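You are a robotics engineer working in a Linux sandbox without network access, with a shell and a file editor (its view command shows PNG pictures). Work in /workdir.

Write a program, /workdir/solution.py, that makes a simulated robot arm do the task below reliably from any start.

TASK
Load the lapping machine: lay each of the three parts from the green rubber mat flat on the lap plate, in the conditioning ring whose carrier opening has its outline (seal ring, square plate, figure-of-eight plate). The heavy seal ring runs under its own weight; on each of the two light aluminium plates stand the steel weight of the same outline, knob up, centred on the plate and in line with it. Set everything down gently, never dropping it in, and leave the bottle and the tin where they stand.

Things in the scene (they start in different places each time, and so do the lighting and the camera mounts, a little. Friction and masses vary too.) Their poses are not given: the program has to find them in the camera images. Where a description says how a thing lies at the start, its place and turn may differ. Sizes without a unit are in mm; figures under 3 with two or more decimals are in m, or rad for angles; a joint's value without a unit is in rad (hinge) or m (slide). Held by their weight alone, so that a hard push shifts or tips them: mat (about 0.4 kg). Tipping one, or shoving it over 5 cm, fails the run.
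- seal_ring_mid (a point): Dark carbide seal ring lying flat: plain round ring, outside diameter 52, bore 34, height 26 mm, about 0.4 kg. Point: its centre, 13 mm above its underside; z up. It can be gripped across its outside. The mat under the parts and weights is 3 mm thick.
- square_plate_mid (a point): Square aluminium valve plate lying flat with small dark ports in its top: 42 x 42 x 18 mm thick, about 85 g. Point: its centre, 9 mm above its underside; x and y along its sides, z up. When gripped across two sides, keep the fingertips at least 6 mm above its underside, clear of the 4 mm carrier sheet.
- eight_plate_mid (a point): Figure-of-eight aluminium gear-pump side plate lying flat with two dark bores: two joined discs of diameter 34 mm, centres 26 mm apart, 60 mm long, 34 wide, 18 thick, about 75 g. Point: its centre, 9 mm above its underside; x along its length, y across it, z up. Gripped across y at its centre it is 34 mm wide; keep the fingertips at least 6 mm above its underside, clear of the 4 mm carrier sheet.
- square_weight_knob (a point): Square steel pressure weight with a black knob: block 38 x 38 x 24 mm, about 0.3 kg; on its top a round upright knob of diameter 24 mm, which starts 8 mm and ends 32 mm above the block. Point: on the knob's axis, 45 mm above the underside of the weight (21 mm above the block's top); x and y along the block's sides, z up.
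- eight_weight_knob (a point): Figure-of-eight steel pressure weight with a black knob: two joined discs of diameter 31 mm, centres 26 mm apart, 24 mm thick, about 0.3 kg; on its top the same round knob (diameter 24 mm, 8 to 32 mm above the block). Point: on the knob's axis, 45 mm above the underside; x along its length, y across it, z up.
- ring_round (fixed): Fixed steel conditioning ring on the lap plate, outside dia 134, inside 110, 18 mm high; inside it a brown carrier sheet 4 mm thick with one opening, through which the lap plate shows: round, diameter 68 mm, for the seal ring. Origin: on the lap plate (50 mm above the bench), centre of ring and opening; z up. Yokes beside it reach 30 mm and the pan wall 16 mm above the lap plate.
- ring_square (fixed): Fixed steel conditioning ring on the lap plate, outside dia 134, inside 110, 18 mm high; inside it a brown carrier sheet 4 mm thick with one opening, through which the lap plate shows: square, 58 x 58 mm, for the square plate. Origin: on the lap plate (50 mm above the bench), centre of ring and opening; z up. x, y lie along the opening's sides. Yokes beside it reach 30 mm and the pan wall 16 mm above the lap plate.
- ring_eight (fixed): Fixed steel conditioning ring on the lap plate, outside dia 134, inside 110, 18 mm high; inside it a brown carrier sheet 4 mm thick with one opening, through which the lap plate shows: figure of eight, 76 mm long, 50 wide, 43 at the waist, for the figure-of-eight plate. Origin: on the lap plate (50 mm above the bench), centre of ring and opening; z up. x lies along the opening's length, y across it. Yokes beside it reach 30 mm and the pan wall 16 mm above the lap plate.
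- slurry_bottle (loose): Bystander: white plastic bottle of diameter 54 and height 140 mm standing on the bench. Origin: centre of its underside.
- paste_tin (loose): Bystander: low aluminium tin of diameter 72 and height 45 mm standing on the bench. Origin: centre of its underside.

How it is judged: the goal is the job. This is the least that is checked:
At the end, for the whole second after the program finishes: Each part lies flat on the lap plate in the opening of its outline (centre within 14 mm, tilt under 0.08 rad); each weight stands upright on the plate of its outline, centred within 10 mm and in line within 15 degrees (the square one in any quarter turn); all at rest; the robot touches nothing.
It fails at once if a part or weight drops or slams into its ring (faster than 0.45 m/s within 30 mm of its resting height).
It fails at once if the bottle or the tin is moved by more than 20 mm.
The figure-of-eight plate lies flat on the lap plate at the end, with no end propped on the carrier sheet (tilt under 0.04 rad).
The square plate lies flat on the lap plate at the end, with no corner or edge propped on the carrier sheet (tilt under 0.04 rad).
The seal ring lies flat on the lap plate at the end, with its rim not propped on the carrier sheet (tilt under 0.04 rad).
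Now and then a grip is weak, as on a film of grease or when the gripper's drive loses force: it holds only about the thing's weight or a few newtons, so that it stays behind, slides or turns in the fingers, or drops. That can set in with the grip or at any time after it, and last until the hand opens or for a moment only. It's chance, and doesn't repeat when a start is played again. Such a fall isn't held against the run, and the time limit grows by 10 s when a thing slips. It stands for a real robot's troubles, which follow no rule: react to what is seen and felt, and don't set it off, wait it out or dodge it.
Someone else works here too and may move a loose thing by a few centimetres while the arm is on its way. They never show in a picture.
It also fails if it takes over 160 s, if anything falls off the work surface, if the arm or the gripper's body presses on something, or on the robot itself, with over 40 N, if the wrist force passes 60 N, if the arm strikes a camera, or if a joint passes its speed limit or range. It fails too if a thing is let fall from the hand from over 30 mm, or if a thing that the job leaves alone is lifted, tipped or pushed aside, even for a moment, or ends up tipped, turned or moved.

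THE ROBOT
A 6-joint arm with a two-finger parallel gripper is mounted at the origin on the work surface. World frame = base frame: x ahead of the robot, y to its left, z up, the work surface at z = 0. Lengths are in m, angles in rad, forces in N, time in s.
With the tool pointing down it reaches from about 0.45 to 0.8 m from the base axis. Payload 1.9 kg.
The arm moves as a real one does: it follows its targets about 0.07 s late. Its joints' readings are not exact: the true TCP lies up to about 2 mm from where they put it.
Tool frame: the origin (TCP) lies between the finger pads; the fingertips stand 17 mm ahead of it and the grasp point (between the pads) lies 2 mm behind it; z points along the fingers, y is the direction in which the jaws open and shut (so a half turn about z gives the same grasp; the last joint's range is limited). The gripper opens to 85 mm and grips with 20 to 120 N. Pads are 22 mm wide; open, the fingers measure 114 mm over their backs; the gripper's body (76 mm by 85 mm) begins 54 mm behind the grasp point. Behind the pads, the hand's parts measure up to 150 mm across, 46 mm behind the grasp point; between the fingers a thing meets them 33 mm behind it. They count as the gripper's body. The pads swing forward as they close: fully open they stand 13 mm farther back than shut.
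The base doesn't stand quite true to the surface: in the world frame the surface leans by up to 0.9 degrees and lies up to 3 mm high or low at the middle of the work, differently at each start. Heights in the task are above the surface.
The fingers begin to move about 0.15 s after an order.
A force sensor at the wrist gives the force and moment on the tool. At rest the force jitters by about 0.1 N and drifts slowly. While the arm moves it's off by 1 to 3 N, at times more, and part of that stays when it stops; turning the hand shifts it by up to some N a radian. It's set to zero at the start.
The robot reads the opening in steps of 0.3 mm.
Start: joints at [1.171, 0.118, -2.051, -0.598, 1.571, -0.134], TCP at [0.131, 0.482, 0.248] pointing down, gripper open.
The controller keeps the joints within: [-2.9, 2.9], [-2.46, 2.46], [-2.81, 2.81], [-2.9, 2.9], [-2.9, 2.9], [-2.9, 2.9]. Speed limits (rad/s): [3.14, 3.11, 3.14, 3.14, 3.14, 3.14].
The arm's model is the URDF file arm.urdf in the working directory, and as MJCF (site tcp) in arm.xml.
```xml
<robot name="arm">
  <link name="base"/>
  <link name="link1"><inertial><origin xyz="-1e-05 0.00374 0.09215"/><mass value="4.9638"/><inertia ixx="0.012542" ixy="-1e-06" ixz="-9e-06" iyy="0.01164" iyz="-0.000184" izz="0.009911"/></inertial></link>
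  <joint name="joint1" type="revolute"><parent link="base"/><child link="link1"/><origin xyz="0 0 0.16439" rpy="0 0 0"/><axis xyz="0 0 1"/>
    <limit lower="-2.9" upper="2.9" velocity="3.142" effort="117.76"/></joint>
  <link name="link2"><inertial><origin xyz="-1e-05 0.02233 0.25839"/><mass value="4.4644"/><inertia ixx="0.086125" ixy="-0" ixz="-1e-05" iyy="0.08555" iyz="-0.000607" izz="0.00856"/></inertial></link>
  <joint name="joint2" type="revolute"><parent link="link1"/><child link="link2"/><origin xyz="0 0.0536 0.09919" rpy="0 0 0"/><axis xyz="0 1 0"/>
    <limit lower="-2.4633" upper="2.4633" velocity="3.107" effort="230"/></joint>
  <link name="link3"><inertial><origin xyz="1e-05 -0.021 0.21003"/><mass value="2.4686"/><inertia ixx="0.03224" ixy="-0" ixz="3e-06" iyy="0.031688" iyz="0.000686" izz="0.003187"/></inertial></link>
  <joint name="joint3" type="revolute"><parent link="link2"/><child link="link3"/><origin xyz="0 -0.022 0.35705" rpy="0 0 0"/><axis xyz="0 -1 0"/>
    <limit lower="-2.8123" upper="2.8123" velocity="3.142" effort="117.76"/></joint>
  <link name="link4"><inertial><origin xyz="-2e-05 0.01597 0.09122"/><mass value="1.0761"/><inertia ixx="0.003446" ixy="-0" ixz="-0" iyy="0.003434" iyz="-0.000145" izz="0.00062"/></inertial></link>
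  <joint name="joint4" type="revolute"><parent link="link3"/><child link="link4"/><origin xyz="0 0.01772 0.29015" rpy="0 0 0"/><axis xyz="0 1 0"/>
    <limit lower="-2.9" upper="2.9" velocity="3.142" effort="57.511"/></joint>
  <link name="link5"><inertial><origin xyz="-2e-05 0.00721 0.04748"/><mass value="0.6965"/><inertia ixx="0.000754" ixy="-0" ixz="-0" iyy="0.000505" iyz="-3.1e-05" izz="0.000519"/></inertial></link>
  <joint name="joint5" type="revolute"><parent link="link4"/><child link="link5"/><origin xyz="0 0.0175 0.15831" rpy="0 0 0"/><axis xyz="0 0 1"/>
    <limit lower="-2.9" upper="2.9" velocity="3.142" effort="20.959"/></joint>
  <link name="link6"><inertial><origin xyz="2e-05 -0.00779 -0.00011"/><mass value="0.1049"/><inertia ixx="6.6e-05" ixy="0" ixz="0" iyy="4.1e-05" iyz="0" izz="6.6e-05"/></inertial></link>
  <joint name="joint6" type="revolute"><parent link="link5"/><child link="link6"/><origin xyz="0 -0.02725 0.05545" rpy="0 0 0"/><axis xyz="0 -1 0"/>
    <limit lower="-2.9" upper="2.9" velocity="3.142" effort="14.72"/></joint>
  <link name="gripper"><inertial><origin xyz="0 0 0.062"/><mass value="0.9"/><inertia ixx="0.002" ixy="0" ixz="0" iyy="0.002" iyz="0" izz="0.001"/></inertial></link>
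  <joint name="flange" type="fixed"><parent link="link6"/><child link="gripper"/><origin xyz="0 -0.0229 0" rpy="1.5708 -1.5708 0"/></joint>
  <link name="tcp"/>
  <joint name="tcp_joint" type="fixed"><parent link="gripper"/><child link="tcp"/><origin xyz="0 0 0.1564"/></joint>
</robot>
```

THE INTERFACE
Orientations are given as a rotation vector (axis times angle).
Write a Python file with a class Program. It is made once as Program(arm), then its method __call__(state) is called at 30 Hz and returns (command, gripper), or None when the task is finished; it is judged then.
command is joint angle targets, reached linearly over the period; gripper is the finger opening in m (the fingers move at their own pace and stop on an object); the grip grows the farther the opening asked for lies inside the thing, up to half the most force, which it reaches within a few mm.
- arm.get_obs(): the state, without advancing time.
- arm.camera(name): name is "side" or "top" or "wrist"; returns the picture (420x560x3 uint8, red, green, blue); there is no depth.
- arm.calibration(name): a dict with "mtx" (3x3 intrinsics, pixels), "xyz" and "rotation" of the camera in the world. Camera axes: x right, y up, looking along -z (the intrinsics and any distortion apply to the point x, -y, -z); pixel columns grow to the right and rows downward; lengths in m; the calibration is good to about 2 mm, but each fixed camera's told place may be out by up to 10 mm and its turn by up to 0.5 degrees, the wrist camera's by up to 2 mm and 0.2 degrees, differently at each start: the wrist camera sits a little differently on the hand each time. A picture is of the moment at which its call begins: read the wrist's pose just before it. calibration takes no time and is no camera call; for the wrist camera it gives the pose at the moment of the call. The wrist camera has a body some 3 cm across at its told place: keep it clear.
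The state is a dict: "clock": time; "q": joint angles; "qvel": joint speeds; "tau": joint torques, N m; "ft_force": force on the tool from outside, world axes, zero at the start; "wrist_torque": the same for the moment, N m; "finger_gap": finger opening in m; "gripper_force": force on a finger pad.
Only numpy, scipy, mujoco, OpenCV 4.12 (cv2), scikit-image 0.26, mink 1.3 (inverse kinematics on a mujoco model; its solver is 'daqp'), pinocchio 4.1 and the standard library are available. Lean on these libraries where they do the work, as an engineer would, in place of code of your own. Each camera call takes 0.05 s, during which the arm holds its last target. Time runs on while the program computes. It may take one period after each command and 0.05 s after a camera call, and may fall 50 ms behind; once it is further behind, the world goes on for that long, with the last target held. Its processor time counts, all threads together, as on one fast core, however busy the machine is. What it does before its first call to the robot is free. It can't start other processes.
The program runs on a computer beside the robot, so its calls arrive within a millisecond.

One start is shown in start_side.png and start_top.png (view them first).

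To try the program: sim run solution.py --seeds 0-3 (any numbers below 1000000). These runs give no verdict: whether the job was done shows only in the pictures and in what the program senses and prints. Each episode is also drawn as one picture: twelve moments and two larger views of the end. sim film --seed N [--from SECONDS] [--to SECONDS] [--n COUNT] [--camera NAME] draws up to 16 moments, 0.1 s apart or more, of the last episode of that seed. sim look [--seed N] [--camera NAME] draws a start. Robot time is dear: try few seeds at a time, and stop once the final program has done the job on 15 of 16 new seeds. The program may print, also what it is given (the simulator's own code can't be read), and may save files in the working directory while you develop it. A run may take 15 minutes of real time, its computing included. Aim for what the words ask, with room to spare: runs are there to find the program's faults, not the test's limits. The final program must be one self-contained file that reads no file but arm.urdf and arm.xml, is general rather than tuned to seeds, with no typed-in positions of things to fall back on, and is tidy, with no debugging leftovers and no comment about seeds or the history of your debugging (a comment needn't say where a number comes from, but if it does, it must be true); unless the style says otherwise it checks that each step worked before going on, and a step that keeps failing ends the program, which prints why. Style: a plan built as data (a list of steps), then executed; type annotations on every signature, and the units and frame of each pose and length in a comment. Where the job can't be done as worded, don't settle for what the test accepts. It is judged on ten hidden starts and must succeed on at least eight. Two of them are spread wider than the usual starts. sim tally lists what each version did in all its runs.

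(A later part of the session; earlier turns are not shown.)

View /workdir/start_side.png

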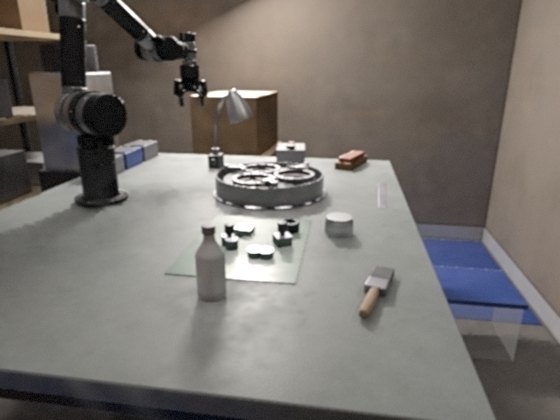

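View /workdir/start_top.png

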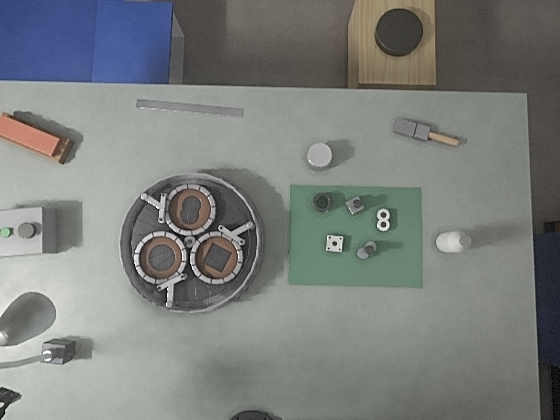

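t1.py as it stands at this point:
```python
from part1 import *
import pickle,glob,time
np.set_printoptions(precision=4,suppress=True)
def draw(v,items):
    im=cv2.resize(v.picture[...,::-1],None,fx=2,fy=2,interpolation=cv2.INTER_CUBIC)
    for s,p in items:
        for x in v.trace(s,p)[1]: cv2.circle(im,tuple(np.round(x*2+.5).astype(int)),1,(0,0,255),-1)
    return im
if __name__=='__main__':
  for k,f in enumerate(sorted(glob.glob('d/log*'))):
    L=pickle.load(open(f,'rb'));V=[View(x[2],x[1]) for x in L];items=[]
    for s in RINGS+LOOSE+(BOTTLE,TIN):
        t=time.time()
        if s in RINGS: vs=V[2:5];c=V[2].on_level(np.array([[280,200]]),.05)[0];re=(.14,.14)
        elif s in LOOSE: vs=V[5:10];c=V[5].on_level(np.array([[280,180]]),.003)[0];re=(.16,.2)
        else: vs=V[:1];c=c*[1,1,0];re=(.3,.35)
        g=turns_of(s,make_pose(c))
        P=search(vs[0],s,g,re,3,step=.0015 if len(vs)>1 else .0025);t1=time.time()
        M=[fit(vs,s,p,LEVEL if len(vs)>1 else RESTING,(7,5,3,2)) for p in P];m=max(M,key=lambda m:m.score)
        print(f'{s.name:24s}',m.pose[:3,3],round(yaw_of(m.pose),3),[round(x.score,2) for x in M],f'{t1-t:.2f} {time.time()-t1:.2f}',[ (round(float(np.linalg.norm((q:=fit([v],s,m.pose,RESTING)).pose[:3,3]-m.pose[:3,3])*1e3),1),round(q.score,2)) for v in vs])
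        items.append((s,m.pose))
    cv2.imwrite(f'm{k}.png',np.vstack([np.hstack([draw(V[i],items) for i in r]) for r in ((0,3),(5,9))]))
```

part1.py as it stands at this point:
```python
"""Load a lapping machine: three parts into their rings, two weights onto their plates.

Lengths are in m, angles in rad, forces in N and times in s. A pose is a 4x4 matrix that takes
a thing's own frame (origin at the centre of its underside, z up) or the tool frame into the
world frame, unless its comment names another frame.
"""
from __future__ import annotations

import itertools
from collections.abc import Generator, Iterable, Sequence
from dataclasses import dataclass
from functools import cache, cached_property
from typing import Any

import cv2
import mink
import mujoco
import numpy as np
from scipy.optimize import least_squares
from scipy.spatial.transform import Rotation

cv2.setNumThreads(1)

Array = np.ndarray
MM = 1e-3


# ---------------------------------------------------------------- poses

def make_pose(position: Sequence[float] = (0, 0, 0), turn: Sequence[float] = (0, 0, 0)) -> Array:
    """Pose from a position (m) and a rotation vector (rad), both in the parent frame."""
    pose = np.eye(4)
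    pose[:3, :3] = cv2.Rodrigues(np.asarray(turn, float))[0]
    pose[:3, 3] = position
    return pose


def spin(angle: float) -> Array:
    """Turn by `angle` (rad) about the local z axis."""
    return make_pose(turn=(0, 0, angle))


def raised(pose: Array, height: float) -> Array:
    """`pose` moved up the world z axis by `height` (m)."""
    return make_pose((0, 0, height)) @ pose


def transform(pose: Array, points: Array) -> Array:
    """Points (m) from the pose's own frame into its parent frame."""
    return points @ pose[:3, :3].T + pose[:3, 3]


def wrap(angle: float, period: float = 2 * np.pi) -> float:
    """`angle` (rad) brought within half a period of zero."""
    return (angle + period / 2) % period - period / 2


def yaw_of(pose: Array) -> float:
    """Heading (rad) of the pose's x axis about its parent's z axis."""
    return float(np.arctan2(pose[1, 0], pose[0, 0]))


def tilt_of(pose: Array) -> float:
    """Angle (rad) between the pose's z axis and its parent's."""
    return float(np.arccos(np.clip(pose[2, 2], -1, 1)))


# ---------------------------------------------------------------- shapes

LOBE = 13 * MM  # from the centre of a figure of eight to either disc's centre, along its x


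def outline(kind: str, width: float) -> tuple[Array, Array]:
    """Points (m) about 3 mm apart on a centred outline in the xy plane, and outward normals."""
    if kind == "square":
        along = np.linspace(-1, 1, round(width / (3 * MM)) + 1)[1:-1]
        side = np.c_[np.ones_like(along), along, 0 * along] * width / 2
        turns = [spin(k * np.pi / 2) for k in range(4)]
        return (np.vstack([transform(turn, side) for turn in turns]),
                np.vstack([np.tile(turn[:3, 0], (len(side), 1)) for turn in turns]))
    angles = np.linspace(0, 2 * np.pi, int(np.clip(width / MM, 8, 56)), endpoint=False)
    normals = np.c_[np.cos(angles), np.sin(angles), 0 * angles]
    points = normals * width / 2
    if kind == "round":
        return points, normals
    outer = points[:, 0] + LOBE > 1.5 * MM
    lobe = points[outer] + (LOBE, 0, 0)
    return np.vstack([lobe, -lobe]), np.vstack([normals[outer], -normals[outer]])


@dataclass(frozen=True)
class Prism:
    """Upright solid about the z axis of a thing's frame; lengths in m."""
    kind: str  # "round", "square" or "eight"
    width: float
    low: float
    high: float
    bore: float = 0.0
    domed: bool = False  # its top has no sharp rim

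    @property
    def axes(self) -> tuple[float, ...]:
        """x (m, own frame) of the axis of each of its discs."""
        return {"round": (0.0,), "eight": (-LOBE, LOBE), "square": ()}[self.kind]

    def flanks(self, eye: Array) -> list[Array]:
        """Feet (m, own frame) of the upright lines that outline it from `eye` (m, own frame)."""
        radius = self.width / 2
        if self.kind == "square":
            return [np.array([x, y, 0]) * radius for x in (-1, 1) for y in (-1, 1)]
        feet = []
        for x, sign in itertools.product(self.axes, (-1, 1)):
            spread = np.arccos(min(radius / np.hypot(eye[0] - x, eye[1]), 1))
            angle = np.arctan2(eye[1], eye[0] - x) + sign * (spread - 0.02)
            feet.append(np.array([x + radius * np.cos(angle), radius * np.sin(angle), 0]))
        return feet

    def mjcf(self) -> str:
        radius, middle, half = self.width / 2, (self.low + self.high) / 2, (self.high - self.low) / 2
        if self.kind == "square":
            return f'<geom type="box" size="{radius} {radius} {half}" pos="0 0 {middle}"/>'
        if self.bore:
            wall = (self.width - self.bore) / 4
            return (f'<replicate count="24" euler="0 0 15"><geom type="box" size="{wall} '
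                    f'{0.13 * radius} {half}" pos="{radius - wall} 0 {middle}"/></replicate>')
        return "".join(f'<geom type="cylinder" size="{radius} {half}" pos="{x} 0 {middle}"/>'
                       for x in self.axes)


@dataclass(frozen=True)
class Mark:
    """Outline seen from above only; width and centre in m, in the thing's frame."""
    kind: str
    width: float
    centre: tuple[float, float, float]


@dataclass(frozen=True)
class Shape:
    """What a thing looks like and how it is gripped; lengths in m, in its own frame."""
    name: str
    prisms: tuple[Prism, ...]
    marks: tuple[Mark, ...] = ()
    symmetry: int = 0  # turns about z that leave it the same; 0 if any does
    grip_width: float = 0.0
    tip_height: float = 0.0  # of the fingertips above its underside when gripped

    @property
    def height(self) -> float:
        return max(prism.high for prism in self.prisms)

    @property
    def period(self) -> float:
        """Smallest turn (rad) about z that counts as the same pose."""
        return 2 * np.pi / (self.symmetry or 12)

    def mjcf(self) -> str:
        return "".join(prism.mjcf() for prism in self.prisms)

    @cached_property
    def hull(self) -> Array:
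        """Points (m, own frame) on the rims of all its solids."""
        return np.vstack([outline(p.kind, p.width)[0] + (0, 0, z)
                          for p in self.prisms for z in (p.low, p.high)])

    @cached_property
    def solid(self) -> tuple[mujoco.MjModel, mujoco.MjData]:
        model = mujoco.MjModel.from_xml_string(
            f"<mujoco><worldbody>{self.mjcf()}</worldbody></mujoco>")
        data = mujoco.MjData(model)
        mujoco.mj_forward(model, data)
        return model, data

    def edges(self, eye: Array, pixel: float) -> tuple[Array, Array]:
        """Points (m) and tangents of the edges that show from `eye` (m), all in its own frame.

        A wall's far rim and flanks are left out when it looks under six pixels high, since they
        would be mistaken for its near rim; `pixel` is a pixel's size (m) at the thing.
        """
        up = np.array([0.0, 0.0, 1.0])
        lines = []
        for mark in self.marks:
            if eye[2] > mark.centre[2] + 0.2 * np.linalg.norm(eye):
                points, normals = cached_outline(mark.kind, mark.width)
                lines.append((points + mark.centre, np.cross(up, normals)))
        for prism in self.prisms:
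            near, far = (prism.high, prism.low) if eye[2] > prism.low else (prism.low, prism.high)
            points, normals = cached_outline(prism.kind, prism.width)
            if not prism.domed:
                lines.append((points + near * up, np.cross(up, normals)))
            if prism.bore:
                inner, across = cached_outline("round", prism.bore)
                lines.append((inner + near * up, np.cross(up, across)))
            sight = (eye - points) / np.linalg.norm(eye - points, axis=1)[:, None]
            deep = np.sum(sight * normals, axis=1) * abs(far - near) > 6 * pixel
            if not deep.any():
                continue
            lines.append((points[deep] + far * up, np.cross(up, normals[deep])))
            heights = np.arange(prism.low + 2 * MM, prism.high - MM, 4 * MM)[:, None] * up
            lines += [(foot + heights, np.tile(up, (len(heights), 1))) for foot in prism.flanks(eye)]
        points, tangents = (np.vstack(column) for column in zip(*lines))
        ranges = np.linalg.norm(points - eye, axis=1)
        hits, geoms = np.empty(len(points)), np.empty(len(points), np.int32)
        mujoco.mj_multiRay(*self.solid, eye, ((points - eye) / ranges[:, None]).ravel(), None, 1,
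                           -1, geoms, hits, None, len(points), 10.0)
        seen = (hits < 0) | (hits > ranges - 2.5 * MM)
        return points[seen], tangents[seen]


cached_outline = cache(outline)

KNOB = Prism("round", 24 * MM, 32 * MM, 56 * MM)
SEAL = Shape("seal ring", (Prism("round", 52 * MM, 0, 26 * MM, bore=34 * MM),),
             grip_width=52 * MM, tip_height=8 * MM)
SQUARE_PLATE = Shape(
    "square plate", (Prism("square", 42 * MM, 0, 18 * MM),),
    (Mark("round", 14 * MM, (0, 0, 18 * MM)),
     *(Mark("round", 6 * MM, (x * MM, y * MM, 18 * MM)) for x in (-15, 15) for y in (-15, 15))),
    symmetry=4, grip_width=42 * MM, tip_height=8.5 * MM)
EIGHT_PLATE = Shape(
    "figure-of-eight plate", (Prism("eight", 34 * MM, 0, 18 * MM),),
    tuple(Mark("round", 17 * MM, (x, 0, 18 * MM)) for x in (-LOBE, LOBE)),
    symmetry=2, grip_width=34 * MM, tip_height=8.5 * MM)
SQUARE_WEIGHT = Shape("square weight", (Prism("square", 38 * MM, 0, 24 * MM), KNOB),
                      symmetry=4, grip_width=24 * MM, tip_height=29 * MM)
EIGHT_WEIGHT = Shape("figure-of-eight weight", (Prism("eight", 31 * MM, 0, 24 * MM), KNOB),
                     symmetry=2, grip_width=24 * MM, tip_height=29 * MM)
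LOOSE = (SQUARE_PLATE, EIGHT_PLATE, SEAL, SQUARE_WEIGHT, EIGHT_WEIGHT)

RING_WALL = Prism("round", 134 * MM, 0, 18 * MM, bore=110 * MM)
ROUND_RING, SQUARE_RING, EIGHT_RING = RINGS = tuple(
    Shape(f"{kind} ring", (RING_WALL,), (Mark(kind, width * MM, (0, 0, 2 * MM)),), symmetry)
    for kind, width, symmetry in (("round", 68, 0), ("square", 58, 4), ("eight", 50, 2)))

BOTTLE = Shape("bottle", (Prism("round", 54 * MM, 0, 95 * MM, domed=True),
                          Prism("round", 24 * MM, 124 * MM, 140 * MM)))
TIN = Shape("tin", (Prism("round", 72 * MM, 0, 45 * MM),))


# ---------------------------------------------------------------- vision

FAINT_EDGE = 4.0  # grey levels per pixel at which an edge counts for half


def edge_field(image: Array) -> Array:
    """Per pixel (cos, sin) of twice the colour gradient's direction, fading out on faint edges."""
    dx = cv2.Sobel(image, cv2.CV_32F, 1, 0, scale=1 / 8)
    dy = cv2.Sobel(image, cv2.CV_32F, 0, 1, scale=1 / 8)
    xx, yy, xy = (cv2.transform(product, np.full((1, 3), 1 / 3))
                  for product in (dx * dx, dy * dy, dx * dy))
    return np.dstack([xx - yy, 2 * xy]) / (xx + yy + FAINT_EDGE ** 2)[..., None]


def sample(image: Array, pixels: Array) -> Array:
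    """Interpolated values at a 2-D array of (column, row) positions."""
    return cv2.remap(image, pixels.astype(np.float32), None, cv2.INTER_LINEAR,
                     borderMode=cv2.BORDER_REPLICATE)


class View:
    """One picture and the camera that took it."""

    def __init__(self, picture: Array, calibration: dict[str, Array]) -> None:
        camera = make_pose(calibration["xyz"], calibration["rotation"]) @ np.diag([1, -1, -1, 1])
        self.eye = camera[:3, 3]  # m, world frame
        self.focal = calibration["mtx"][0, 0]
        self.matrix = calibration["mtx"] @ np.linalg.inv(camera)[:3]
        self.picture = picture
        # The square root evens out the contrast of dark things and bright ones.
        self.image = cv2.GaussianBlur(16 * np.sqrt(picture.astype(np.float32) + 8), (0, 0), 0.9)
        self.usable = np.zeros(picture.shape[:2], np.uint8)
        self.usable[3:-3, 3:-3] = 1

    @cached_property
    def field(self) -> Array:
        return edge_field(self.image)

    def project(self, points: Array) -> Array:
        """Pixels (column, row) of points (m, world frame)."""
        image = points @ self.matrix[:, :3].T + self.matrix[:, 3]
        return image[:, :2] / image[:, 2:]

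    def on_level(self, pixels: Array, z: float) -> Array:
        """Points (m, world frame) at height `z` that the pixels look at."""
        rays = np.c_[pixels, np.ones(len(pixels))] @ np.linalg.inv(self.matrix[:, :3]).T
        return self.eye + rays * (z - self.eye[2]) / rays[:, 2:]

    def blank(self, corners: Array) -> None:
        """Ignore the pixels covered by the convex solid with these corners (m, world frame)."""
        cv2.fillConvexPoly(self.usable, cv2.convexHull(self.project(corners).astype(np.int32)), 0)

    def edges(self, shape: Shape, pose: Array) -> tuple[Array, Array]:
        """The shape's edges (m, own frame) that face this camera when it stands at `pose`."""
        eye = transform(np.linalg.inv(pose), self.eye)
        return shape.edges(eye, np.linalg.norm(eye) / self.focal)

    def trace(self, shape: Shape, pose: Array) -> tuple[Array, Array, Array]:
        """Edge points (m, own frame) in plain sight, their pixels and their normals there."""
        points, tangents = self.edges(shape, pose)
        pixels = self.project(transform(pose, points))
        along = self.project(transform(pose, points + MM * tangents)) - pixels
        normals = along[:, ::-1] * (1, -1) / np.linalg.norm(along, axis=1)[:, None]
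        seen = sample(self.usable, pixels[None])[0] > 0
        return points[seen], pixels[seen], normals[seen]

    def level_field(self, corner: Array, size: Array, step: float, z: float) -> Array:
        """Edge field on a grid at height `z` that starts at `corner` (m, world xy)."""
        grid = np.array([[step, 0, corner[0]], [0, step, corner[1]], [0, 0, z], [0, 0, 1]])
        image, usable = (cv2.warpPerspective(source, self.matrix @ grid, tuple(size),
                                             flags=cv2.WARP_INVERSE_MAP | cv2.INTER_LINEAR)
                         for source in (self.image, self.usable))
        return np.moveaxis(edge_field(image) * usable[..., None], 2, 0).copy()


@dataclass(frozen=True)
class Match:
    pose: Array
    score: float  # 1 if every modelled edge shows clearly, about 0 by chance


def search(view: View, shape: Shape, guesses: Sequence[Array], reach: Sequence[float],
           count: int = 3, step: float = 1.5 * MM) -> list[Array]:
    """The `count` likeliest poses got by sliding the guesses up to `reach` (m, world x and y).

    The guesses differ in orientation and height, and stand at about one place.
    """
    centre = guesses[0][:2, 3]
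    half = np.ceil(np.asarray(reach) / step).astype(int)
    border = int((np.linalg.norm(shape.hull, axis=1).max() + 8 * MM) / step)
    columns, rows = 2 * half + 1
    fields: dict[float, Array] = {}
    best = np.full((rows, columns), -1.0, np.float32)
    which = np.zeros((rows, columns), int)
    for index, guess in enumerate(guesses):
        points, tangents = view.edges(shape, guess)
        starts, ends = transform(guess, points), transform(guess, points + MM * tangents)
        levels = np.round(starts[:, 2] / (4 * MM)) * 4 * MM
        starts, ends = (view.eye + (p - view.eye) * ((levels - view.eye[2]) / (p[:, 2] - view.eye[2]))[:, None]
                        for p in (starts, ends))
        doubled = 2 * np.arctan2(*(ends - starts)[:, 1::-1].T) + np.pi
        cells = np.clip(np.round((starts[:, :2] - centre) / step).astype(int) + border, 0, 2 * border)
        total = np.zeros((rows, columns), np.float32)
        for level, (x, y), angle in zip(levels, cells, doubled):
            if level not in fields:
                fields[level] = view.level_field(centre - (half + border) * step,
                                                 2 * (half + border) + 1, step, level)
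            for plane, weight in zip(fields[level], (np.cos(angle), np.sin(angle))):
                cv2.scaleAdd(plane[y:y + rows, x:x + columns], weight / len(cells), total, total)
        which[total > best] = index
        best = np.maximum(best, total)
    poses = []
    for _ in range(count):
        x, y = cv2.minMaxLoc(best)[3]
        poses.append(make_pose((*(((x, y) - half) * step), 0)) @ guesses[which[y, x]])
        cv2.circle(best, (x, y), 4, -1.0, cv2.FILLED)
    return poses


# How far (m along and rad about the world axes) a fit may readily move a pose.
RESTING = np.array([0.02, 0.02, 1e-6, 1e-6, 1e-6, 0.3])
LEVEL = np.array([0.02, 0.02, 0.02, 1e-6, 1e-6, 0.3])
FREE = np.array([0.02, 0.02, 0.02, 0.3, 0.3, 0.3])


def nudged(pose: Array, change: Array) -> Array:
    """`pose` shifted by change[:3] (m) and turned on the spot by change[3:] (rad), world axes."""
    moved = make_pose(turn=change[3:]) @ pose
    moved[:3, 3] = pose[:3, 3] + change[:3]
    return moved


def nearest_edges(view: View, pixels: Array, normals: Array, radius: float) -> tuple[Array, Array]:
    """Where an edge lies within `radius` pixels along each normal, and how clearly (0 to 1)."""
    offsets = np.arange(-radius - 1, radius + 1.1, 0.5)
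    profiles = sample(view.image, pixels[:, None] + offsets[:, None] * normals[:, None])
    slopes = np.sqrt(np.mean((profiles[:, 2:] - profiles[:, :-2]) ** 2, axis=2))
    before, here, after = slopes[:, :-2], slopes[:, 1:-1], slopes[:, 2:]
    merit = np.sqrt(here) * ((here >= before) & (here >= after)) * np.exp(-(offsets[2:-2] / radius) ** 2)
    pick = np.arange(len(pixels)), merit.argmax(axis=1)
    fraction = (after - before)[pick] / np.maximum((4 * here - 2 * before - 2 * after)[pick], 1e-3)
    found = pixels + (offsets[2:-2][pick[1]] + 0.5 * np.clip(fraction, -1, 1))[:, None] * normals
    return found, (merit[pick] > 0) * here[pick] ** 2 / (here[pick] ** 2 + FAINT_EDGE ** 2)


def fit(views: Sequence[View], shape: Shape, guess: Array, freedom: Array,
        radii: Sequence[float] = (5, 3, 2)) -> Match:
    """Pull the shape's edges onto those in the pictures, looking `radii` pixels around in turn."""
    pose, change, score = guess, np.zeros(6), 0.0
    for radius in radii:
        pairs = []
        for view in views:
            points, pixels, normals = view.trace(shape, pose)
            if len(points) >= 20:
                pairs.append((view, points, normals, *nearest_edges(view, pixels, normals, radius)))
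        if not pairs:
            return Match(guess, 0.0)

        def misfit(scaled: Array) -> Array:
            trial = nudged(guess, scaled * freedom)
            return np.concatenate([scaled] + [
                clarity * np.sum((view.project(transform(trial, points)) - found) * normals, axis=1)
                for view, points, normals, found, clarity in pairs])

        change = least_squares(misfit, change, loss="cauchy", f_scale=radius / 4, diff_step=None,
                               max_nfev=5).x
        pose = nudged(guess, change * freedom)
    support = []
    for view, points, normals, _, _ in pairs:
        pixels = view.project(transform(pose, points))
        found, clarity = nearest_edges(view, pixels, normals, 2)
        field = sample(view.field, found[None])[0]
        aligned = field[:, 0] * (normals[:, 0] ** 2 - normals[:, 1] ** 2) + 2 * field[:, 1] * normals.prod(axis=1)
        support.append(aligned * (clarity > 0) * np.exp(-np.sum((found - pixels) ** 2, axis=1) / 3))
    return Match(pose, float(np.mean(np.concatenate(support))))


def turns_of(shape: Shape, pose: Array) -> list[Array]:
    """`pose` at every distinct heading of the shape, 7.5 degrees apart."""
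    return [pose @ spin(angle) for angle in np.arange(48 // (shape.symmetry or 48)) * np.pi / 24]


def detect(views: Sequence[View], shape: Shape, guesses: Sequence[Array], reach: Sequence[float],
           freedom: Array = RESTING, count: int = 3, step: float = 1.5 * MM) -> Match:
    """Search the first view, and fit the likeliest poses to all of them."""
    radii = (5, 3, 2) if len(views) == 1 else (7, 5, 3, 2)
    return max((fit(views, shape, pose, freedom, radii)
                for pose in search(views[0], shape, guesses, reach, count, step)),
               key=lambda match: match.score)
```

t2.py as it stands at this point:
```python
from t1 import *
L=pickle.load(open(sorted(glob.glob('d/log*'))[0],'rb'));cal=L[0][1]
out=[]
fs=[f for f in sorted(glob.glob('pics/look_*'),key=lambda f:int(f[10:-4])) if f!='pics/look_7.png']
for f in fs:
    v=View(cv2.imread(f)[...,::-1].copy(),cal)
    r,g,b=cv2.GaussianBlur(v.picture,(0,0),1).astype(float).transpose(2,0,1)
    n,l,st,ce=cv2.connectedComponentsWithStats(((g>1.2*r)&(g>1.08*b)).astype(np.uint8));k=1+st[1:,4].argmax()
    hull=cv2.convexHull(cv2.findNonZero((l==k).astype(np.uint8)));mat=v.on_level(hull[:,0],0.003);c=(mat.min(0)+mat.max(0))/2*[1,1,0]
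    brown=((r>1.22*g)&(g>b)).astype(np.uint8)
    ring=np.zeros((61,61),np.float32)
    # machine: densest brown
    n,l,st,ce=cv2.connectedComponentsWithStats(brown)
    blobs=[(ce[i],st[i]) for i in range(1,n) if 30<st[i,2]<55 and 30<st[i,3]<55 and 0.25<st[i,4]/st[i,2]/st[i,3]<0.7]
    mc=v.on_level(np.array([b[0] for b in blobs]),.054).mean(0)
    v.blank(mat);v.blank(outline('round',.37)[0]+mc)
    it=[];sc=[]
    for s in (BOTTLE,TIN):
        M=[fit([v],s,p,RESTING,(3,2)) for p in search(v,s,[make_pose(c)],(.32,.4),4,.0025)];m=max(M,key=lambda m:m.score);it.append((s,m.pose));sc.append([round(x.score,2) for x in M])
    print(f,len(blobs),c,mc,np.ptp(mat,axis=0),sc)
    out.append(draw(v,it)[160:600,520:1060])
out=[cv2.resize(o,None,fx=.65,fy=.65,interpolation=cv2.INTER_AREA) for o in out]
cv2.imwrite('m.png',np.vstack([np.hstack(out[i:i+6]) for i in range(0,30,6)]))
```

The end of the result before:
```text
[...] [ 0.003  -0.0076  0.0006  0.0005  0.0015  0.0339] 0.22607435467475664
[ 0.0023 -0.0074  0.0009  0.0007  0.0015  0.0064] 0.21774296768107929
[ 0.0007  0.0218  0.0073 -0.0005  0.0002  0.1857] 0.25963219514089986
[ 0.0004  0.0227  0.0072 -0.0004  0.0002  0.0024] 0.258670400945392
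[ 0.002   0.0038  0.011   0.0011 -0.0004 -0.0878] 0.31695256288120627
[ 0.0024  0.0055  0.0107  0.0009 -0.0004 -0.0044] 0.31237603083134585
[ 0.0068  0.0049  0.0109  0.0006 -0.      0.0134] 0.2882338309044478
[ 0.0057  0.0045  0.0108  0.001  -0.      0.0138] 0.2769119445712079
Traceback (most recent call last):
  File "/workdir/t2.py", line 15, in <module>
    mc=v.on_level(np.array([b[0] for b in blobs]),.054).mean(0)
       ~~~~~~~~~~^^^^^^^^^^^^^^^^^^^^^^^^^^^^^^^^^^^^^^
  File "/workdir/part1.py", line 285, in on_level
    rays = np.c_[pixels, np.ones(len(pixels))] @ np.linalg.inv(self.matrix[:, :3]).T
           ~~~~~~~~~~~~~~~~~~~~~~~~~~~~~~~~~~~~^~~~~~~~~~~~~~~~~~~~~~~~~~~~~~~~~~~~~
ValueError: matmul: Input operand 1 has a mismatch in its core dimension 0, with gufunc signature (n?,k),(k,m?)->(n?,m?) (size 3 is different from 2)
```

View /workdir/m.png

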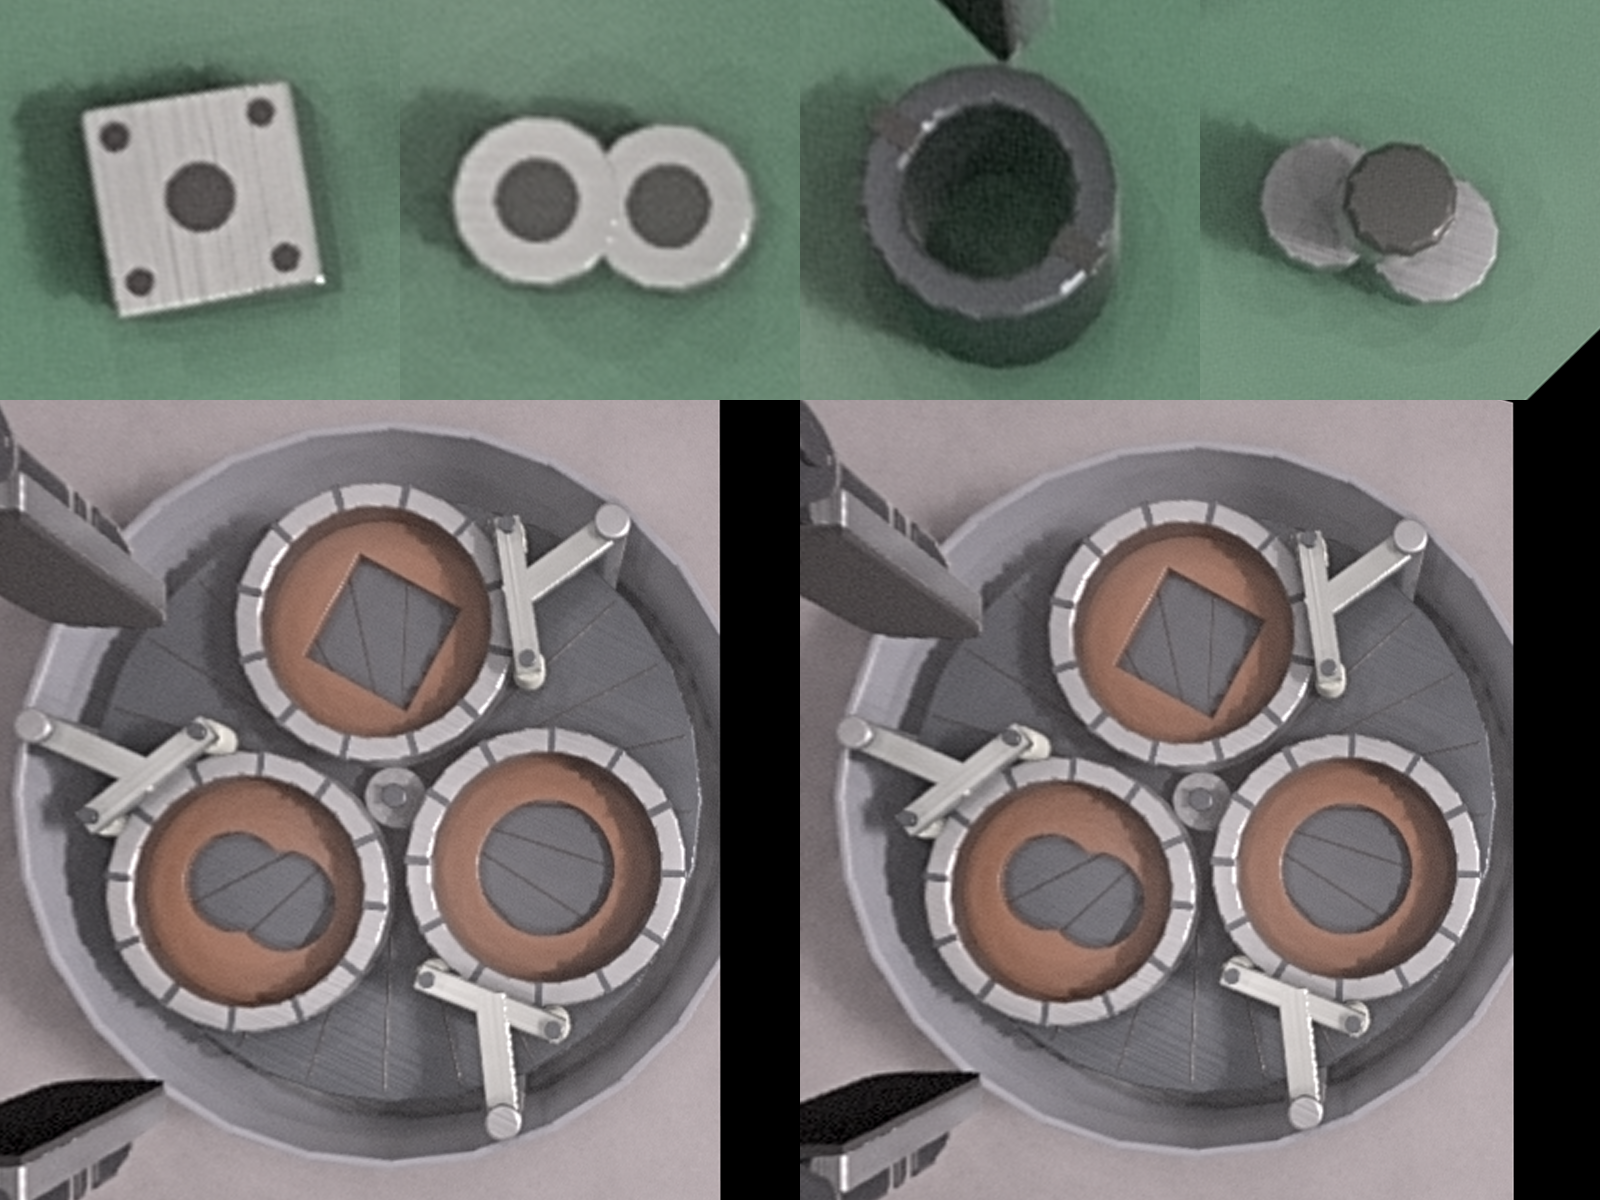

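```bash
cd /workdir; python3 - <<'E'
s=open('part1.py').read()
s=s.replace('''TIN = Shape''','''PAN = Shape("pan", (Prism("round", 356 * MM, 0, 66 * MM, bore=346 * MM),))
TIN = Shape''')
s=s.replace("np.round(starts[:, 2] / (4 * MM)) * 4 * MM","np.round(starts[:, 2] / (3 * step)) * 3 * step")
s=s.replace("np.linalg.norm(shape.hull, axis=1).max() + 8 * MM","spread + 8 * MM")
s=s.replace("    border = int(","    spread = max(np.abs(transform(guess, shape.hull)[:, :2] - centre).max() for guess in guesses)\n    border = int(")
open('part1.py','w').write(s)
E
cat > t2.py <<'E'
from t1 import *
L=pickle.load(open(sorted(glob.glob('d/log*'))[0],'rb'));cal=L[0][1]
out=[]
fs=[f for f in sorted(glob.glob('pics/look_*'),key=lambda f:int(f[10:-4])) if f!='pics/look_7.png']
for f in fs:
    v=View(cv2.imread(f)[...,::-1].copy(),cal)
    hsv=cv2.cvtColor(cv2.GaussianBlur(v.picture,(0,0),1),cv2.COLOR_RGB2HSV)
    cs,_=cv2.findContours(cv2.inRange(hsv,(50,50,20),(90,255,255)),cv2.RETR_EXTERNAL,cv2.CHAIN_APPROX_SIMPLE)
    hull=cv2.convexHull(max(cs,key=cv2.contourArea));mat=v.on_level(hull[:,0],0.003);c=(mat.min(0)+mat.max(0))/2*[1,1,0]
    t=time.time()
    M=[fit([v],PAN,p,RESTING,(3,2)) for p in search(v,PAN,[make_pose(v.on_level(np.array([[280,210]]),0)[0])],(.35,.55),4,.003)];m=max(M,key=lambda m:m.score)
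    it=[(PAN,m.pose)];sc=[[round(x.score,2) for x in M]];mc=m.pose[:3,3]
    v.blank(mat);v.blank(transform(m.pose,PAN.hull))
    for s in (BOTTLE,TIN):
        M=[fit([v],s,p,RESTING,(3,2)) for dx in (-.2,0,.2) for dy in (-.3,-.1,.1,.3) for p in search(v,s,[make_pose(c+[dx,dy,0])],(.1,.1),2,.0025)];M.sort(key=lambda m:-m.score);m=M[0];it.append((s,m.pose));sc.append([round(m.score,2)]+[round(x.score,2) for x in M if np.linalg.norm(x.pose-m.pose)>.03][:1])
    print(f,c[:2],mc[:2],np.ptp(mat,axis=0)[:2],sc,(it[1][1][:2,3]-c[:2]),round(time.time()-t,2))
    out.append(draw(v,it)[160:660,180:1060])
out=[cv2.resize(o,None,fx=.45,fy=.45,interpolation=cv2.INTER_AREA) for o in out]
cv2.imwrite('m.png',np.vstack([np.hstack(out[i:i+5]) for i in range(0,30,5)]))
E
OMP_NUM_THREADS=1 python3 t2.py
```

View /workdir/m.png

```text
pics/look_1.png [ 0.5285 -0.2505] [0.4963 0.1947] [0.259  0.3479] [[0.65, 0.49, 0.49, 0.46], [0.61, 0.6], [0.55, 0.41]] [ 0.0764 -0.2802] 1.66
pics/look_2.png [ 0.5307 -0.2408] [0.5696 0.1673] [0.2612 0.3539] [[0.67, 0.42, 0.45, 0.41], [0.72, 0.68], [0.51, 0.49]] [ 0.005  -0.2585] 1.23
pics/look_3.png [ 0.5422 -0.2748] [0.5898 0.1997] [0.2708 0.3597] [[0.69, 0.37, 0.61, 0.6], [0.6, 0.54], [0.44, 0.44]] [ 0.0578 -0.2427] 1.46
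pics/look_4.png [ 0.5163 -0.2624] [0.5544 0.2202] [0.2668 0.3539] [[0.6, 0.37, 0.48, 0.52], [0.55, 0.55], [0.53, 0.51]] [-0.0516 -0.3095] 1.47
pics/look_5.png [ 0.5372 -0.2467] [0.5989 0.1981] [0.2653 0.3543] [[0.59, 0.43, 0.41, 0.43], [0.7, 0.3], [0.48, 0.47]] [ 0.0332 -0.2838] 1.44
pics/look_6.png [ 0.5222 -0.2444] [0.5933 0.1833] [0.2612 0.3538] [[0.57, 0.48, 0.47, 0.43], [0.68, 0.65], [0.57, 0.52]] [ 0.0191 -0.2616] 1.52
pics/look_8.png [ 0.5484 -0.2389] [0.5247 0.1981] [0.2709 0.3545] [[0.66, 0.58, 0.35, 0.44], [0.6, 0.52], [0.53, 0.47]] [ 0.0564 -0.2947] 1.56
pics/look_9.png [ 0.5257 -0.2666] [0.5509 0.1507] [0.2591 0.3509] [[0.57, 0.33, 0.57, 0.52], [0.58, 0.52], [0.53, 0.47]] [-0.0335 -0.2882] 1.48
pics/look_10.png [ 0.5276 -0.2427] [0.5601 0.2521] [0.2675 0.3556] [[0.56, 0.4, 0.46, 0.4], [0.73, 0.48], [0.52, 0.46]] [-0.0178 -0.2825] 1.45
pics/look_11.png [ 0.5372 -0.2545] [0.6006 0.1903] [0.2641 0.3533] [[0.68, 0.35, 0.38, 0.36], [0.6, 0.58], [0.58, 0.48]] [ 0.0207 -0.2445] 1.34
pics/look_12.png [ 0.5454 -0.2442] [0.6191 0.1732] [0.2707 0.3544] [[0.61, 0.49, 0.47, 0.39], [0.67, 0.61], [0.59, 0.51]] [-0.0676 -0.2716] 1.6
pics/look_13.png [ 0.5361 -0.2667] [0.5014 0.2241] [0.2638 0.3503] [[0.6, 0.4, 0.35, 0.52], [0.62, 0.34], [0.56, 0.41]] [ 0.0115 -0.2721] 1.48
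pics/look_14.png [ 0.5178 -0.2691] [0.466  0.2417] [0.264  0.3555] [[0.5, 0.48, 0.38, 0.34], [0.64, 0.32], [0.6, 0.49]] [ 0.0556 -0.2878] 1.44
pics/look_15.png [ 0.5389 -0.271 ] [0.577  0.2514] [0.2548 0.355 ] [[0.59, 0.47, 0.44, 0.46], [0.59, 0.54], [0.6, 0.57]] [ 0.0272 -0.3115] 1.41
pics/look_16.png [ 0.5465 -0.265 ] [0.5252 0.2648] [0.2738 0.3578] [[0.58, 0.51, 0.46, 0.38], [0.65, 0.29], [0.49, 0.41]] [-0.0361 -0.298 ] 1.44
pics/look_17.png [ 0.5221 -0.2394] [0.5706 0.2036] [0.2618 0.3512] [[0.63, 0.41, 0.42, 0.37], [0.61, 0.56], [0.55, 0.5]] [-0.0156 -0.2743] 1.27
pics/look_18.png [ 0.5444 -0.2331] [0.554  0.2581] [0.2567 0.3433] [[0.61, 0.45, 0.46, 0.34], [0.64, 0.53], [0.51, 0.46]] [ 0.0004 -0.3105] 1.18
pics/look_19.png [ 0.5208 -0.2358] [0.5798 0.234 ] [0.2625 0.3515] [[0.47, 0.4, 0.39, 0.38], [0.61, 0.49], [0.47, 0.44]] [-0.0357 -0.2774] 1.3
pics/look_20.png [ 0.5314 -0.2701] [0.5004 0.1706] [0.2645 0.3574] [[0.51, 0.49, 0.56, 0.46], [0.74, 0.59], [0.65, 0.62]] [ 0.0088 -0.2872] 1.28
pics/look_21.png [ 0.5439 -0.2504] [0.5644 0.2389] [0.268 0.356] [[0.71, 0.44, 0.47, 0.37], [0.63, 0.54], [0.57, 0.41]] [ 0.0339 -0.2547] 1.21
pics/look_22.png [ 0.5191 -0.2709] [0.6019 0.1864] [0.2722 0.3544] [[0.63, 0.47, 0.4, 0.4], [0.72, 0.68], [0.55, 0.48]] [ 0.0575 -0.262 ] 1.29
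pics/look_23.png [ 0.5524 -0.2492] [0.548  0.1806] [0.2585 0.3469] [[0.6, 0.51, 0.49, 0.34], [0.63, 0.52], [0.49, 0.4]] [ 0.0359 -0.2774] 1.33
pics/look_24.png [ 0.5328 -0.2561] [0.5871 0.147 ] [0.2674 0.3516] [[0.67, 0.41, 0.56, 0.39], [0.67, 0.39], [0.51, 0.5]] [-0.0196 -0.2885] 1.44
pics/look_25.png [ 0.5451 -0.2647] [0.5416 0.172 ] [0.2709 0.3574] [[0.62, 0.45, 0.48, 0.41], [0.7, 0.55], [0.59, 0.46]] [ 0.0106 -0.2577] 1.39
pics/look_26.png [ 0.5134 -0.2663] [0.5739 0.2284] [0.2669 0.3566] [[0.62, 0.56, 0.41, 0.38], [0.67, 0.64], [0.58, 0.57]] [-0.0268 -0.2799] 1.69
pics/look_27.png [ 0.5309 -0.2753] [0.4666 0.2628] [0.2631 0.356 ] [[0.64, 0.56, 0.33, 0.35], [0.64, 0.57], [0.59, 0.54]] [ 0.0033 -0.3104] 1.73
pics/look_28.png [ 0.5217 -0.2544] [0.545  0.1711] [0.2638 0.3584] [[0.6, 0.45, 0.42, 0.52], [0.68, 0.36], [0.53, 0.43]] [-0.0149 -0.2759] 1.41
pics/look_29.png [ 0.5186 -0.2333] [0.5696 0.1637] [0.2578 0.3502] [[0.65, 0.44, 0.42, 0.5], [0.68, 0.65], [0.48, 0.46]] [ 0.0079 -0.3125] 1.64
pics/look_30.png [ 0.5524 -0.2513] [0.5349 0.1783] [0.2637 0.356 ] [[0.61, 0.44, 0.46, 0.34], [0.56, 0.51], [0.61, 0.47]] [ 0.0385 -0.2845] 1.5
pics/look_31.png [ 0.549  -0.2689] [0.5391 0.1958] [0.2683 0.3659] [[0.58, 0.42, 0.46, 0.46], [0.69, 0.6], [0.71, 0.63]] [ 0.0127 -0.3134] 1.43
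```

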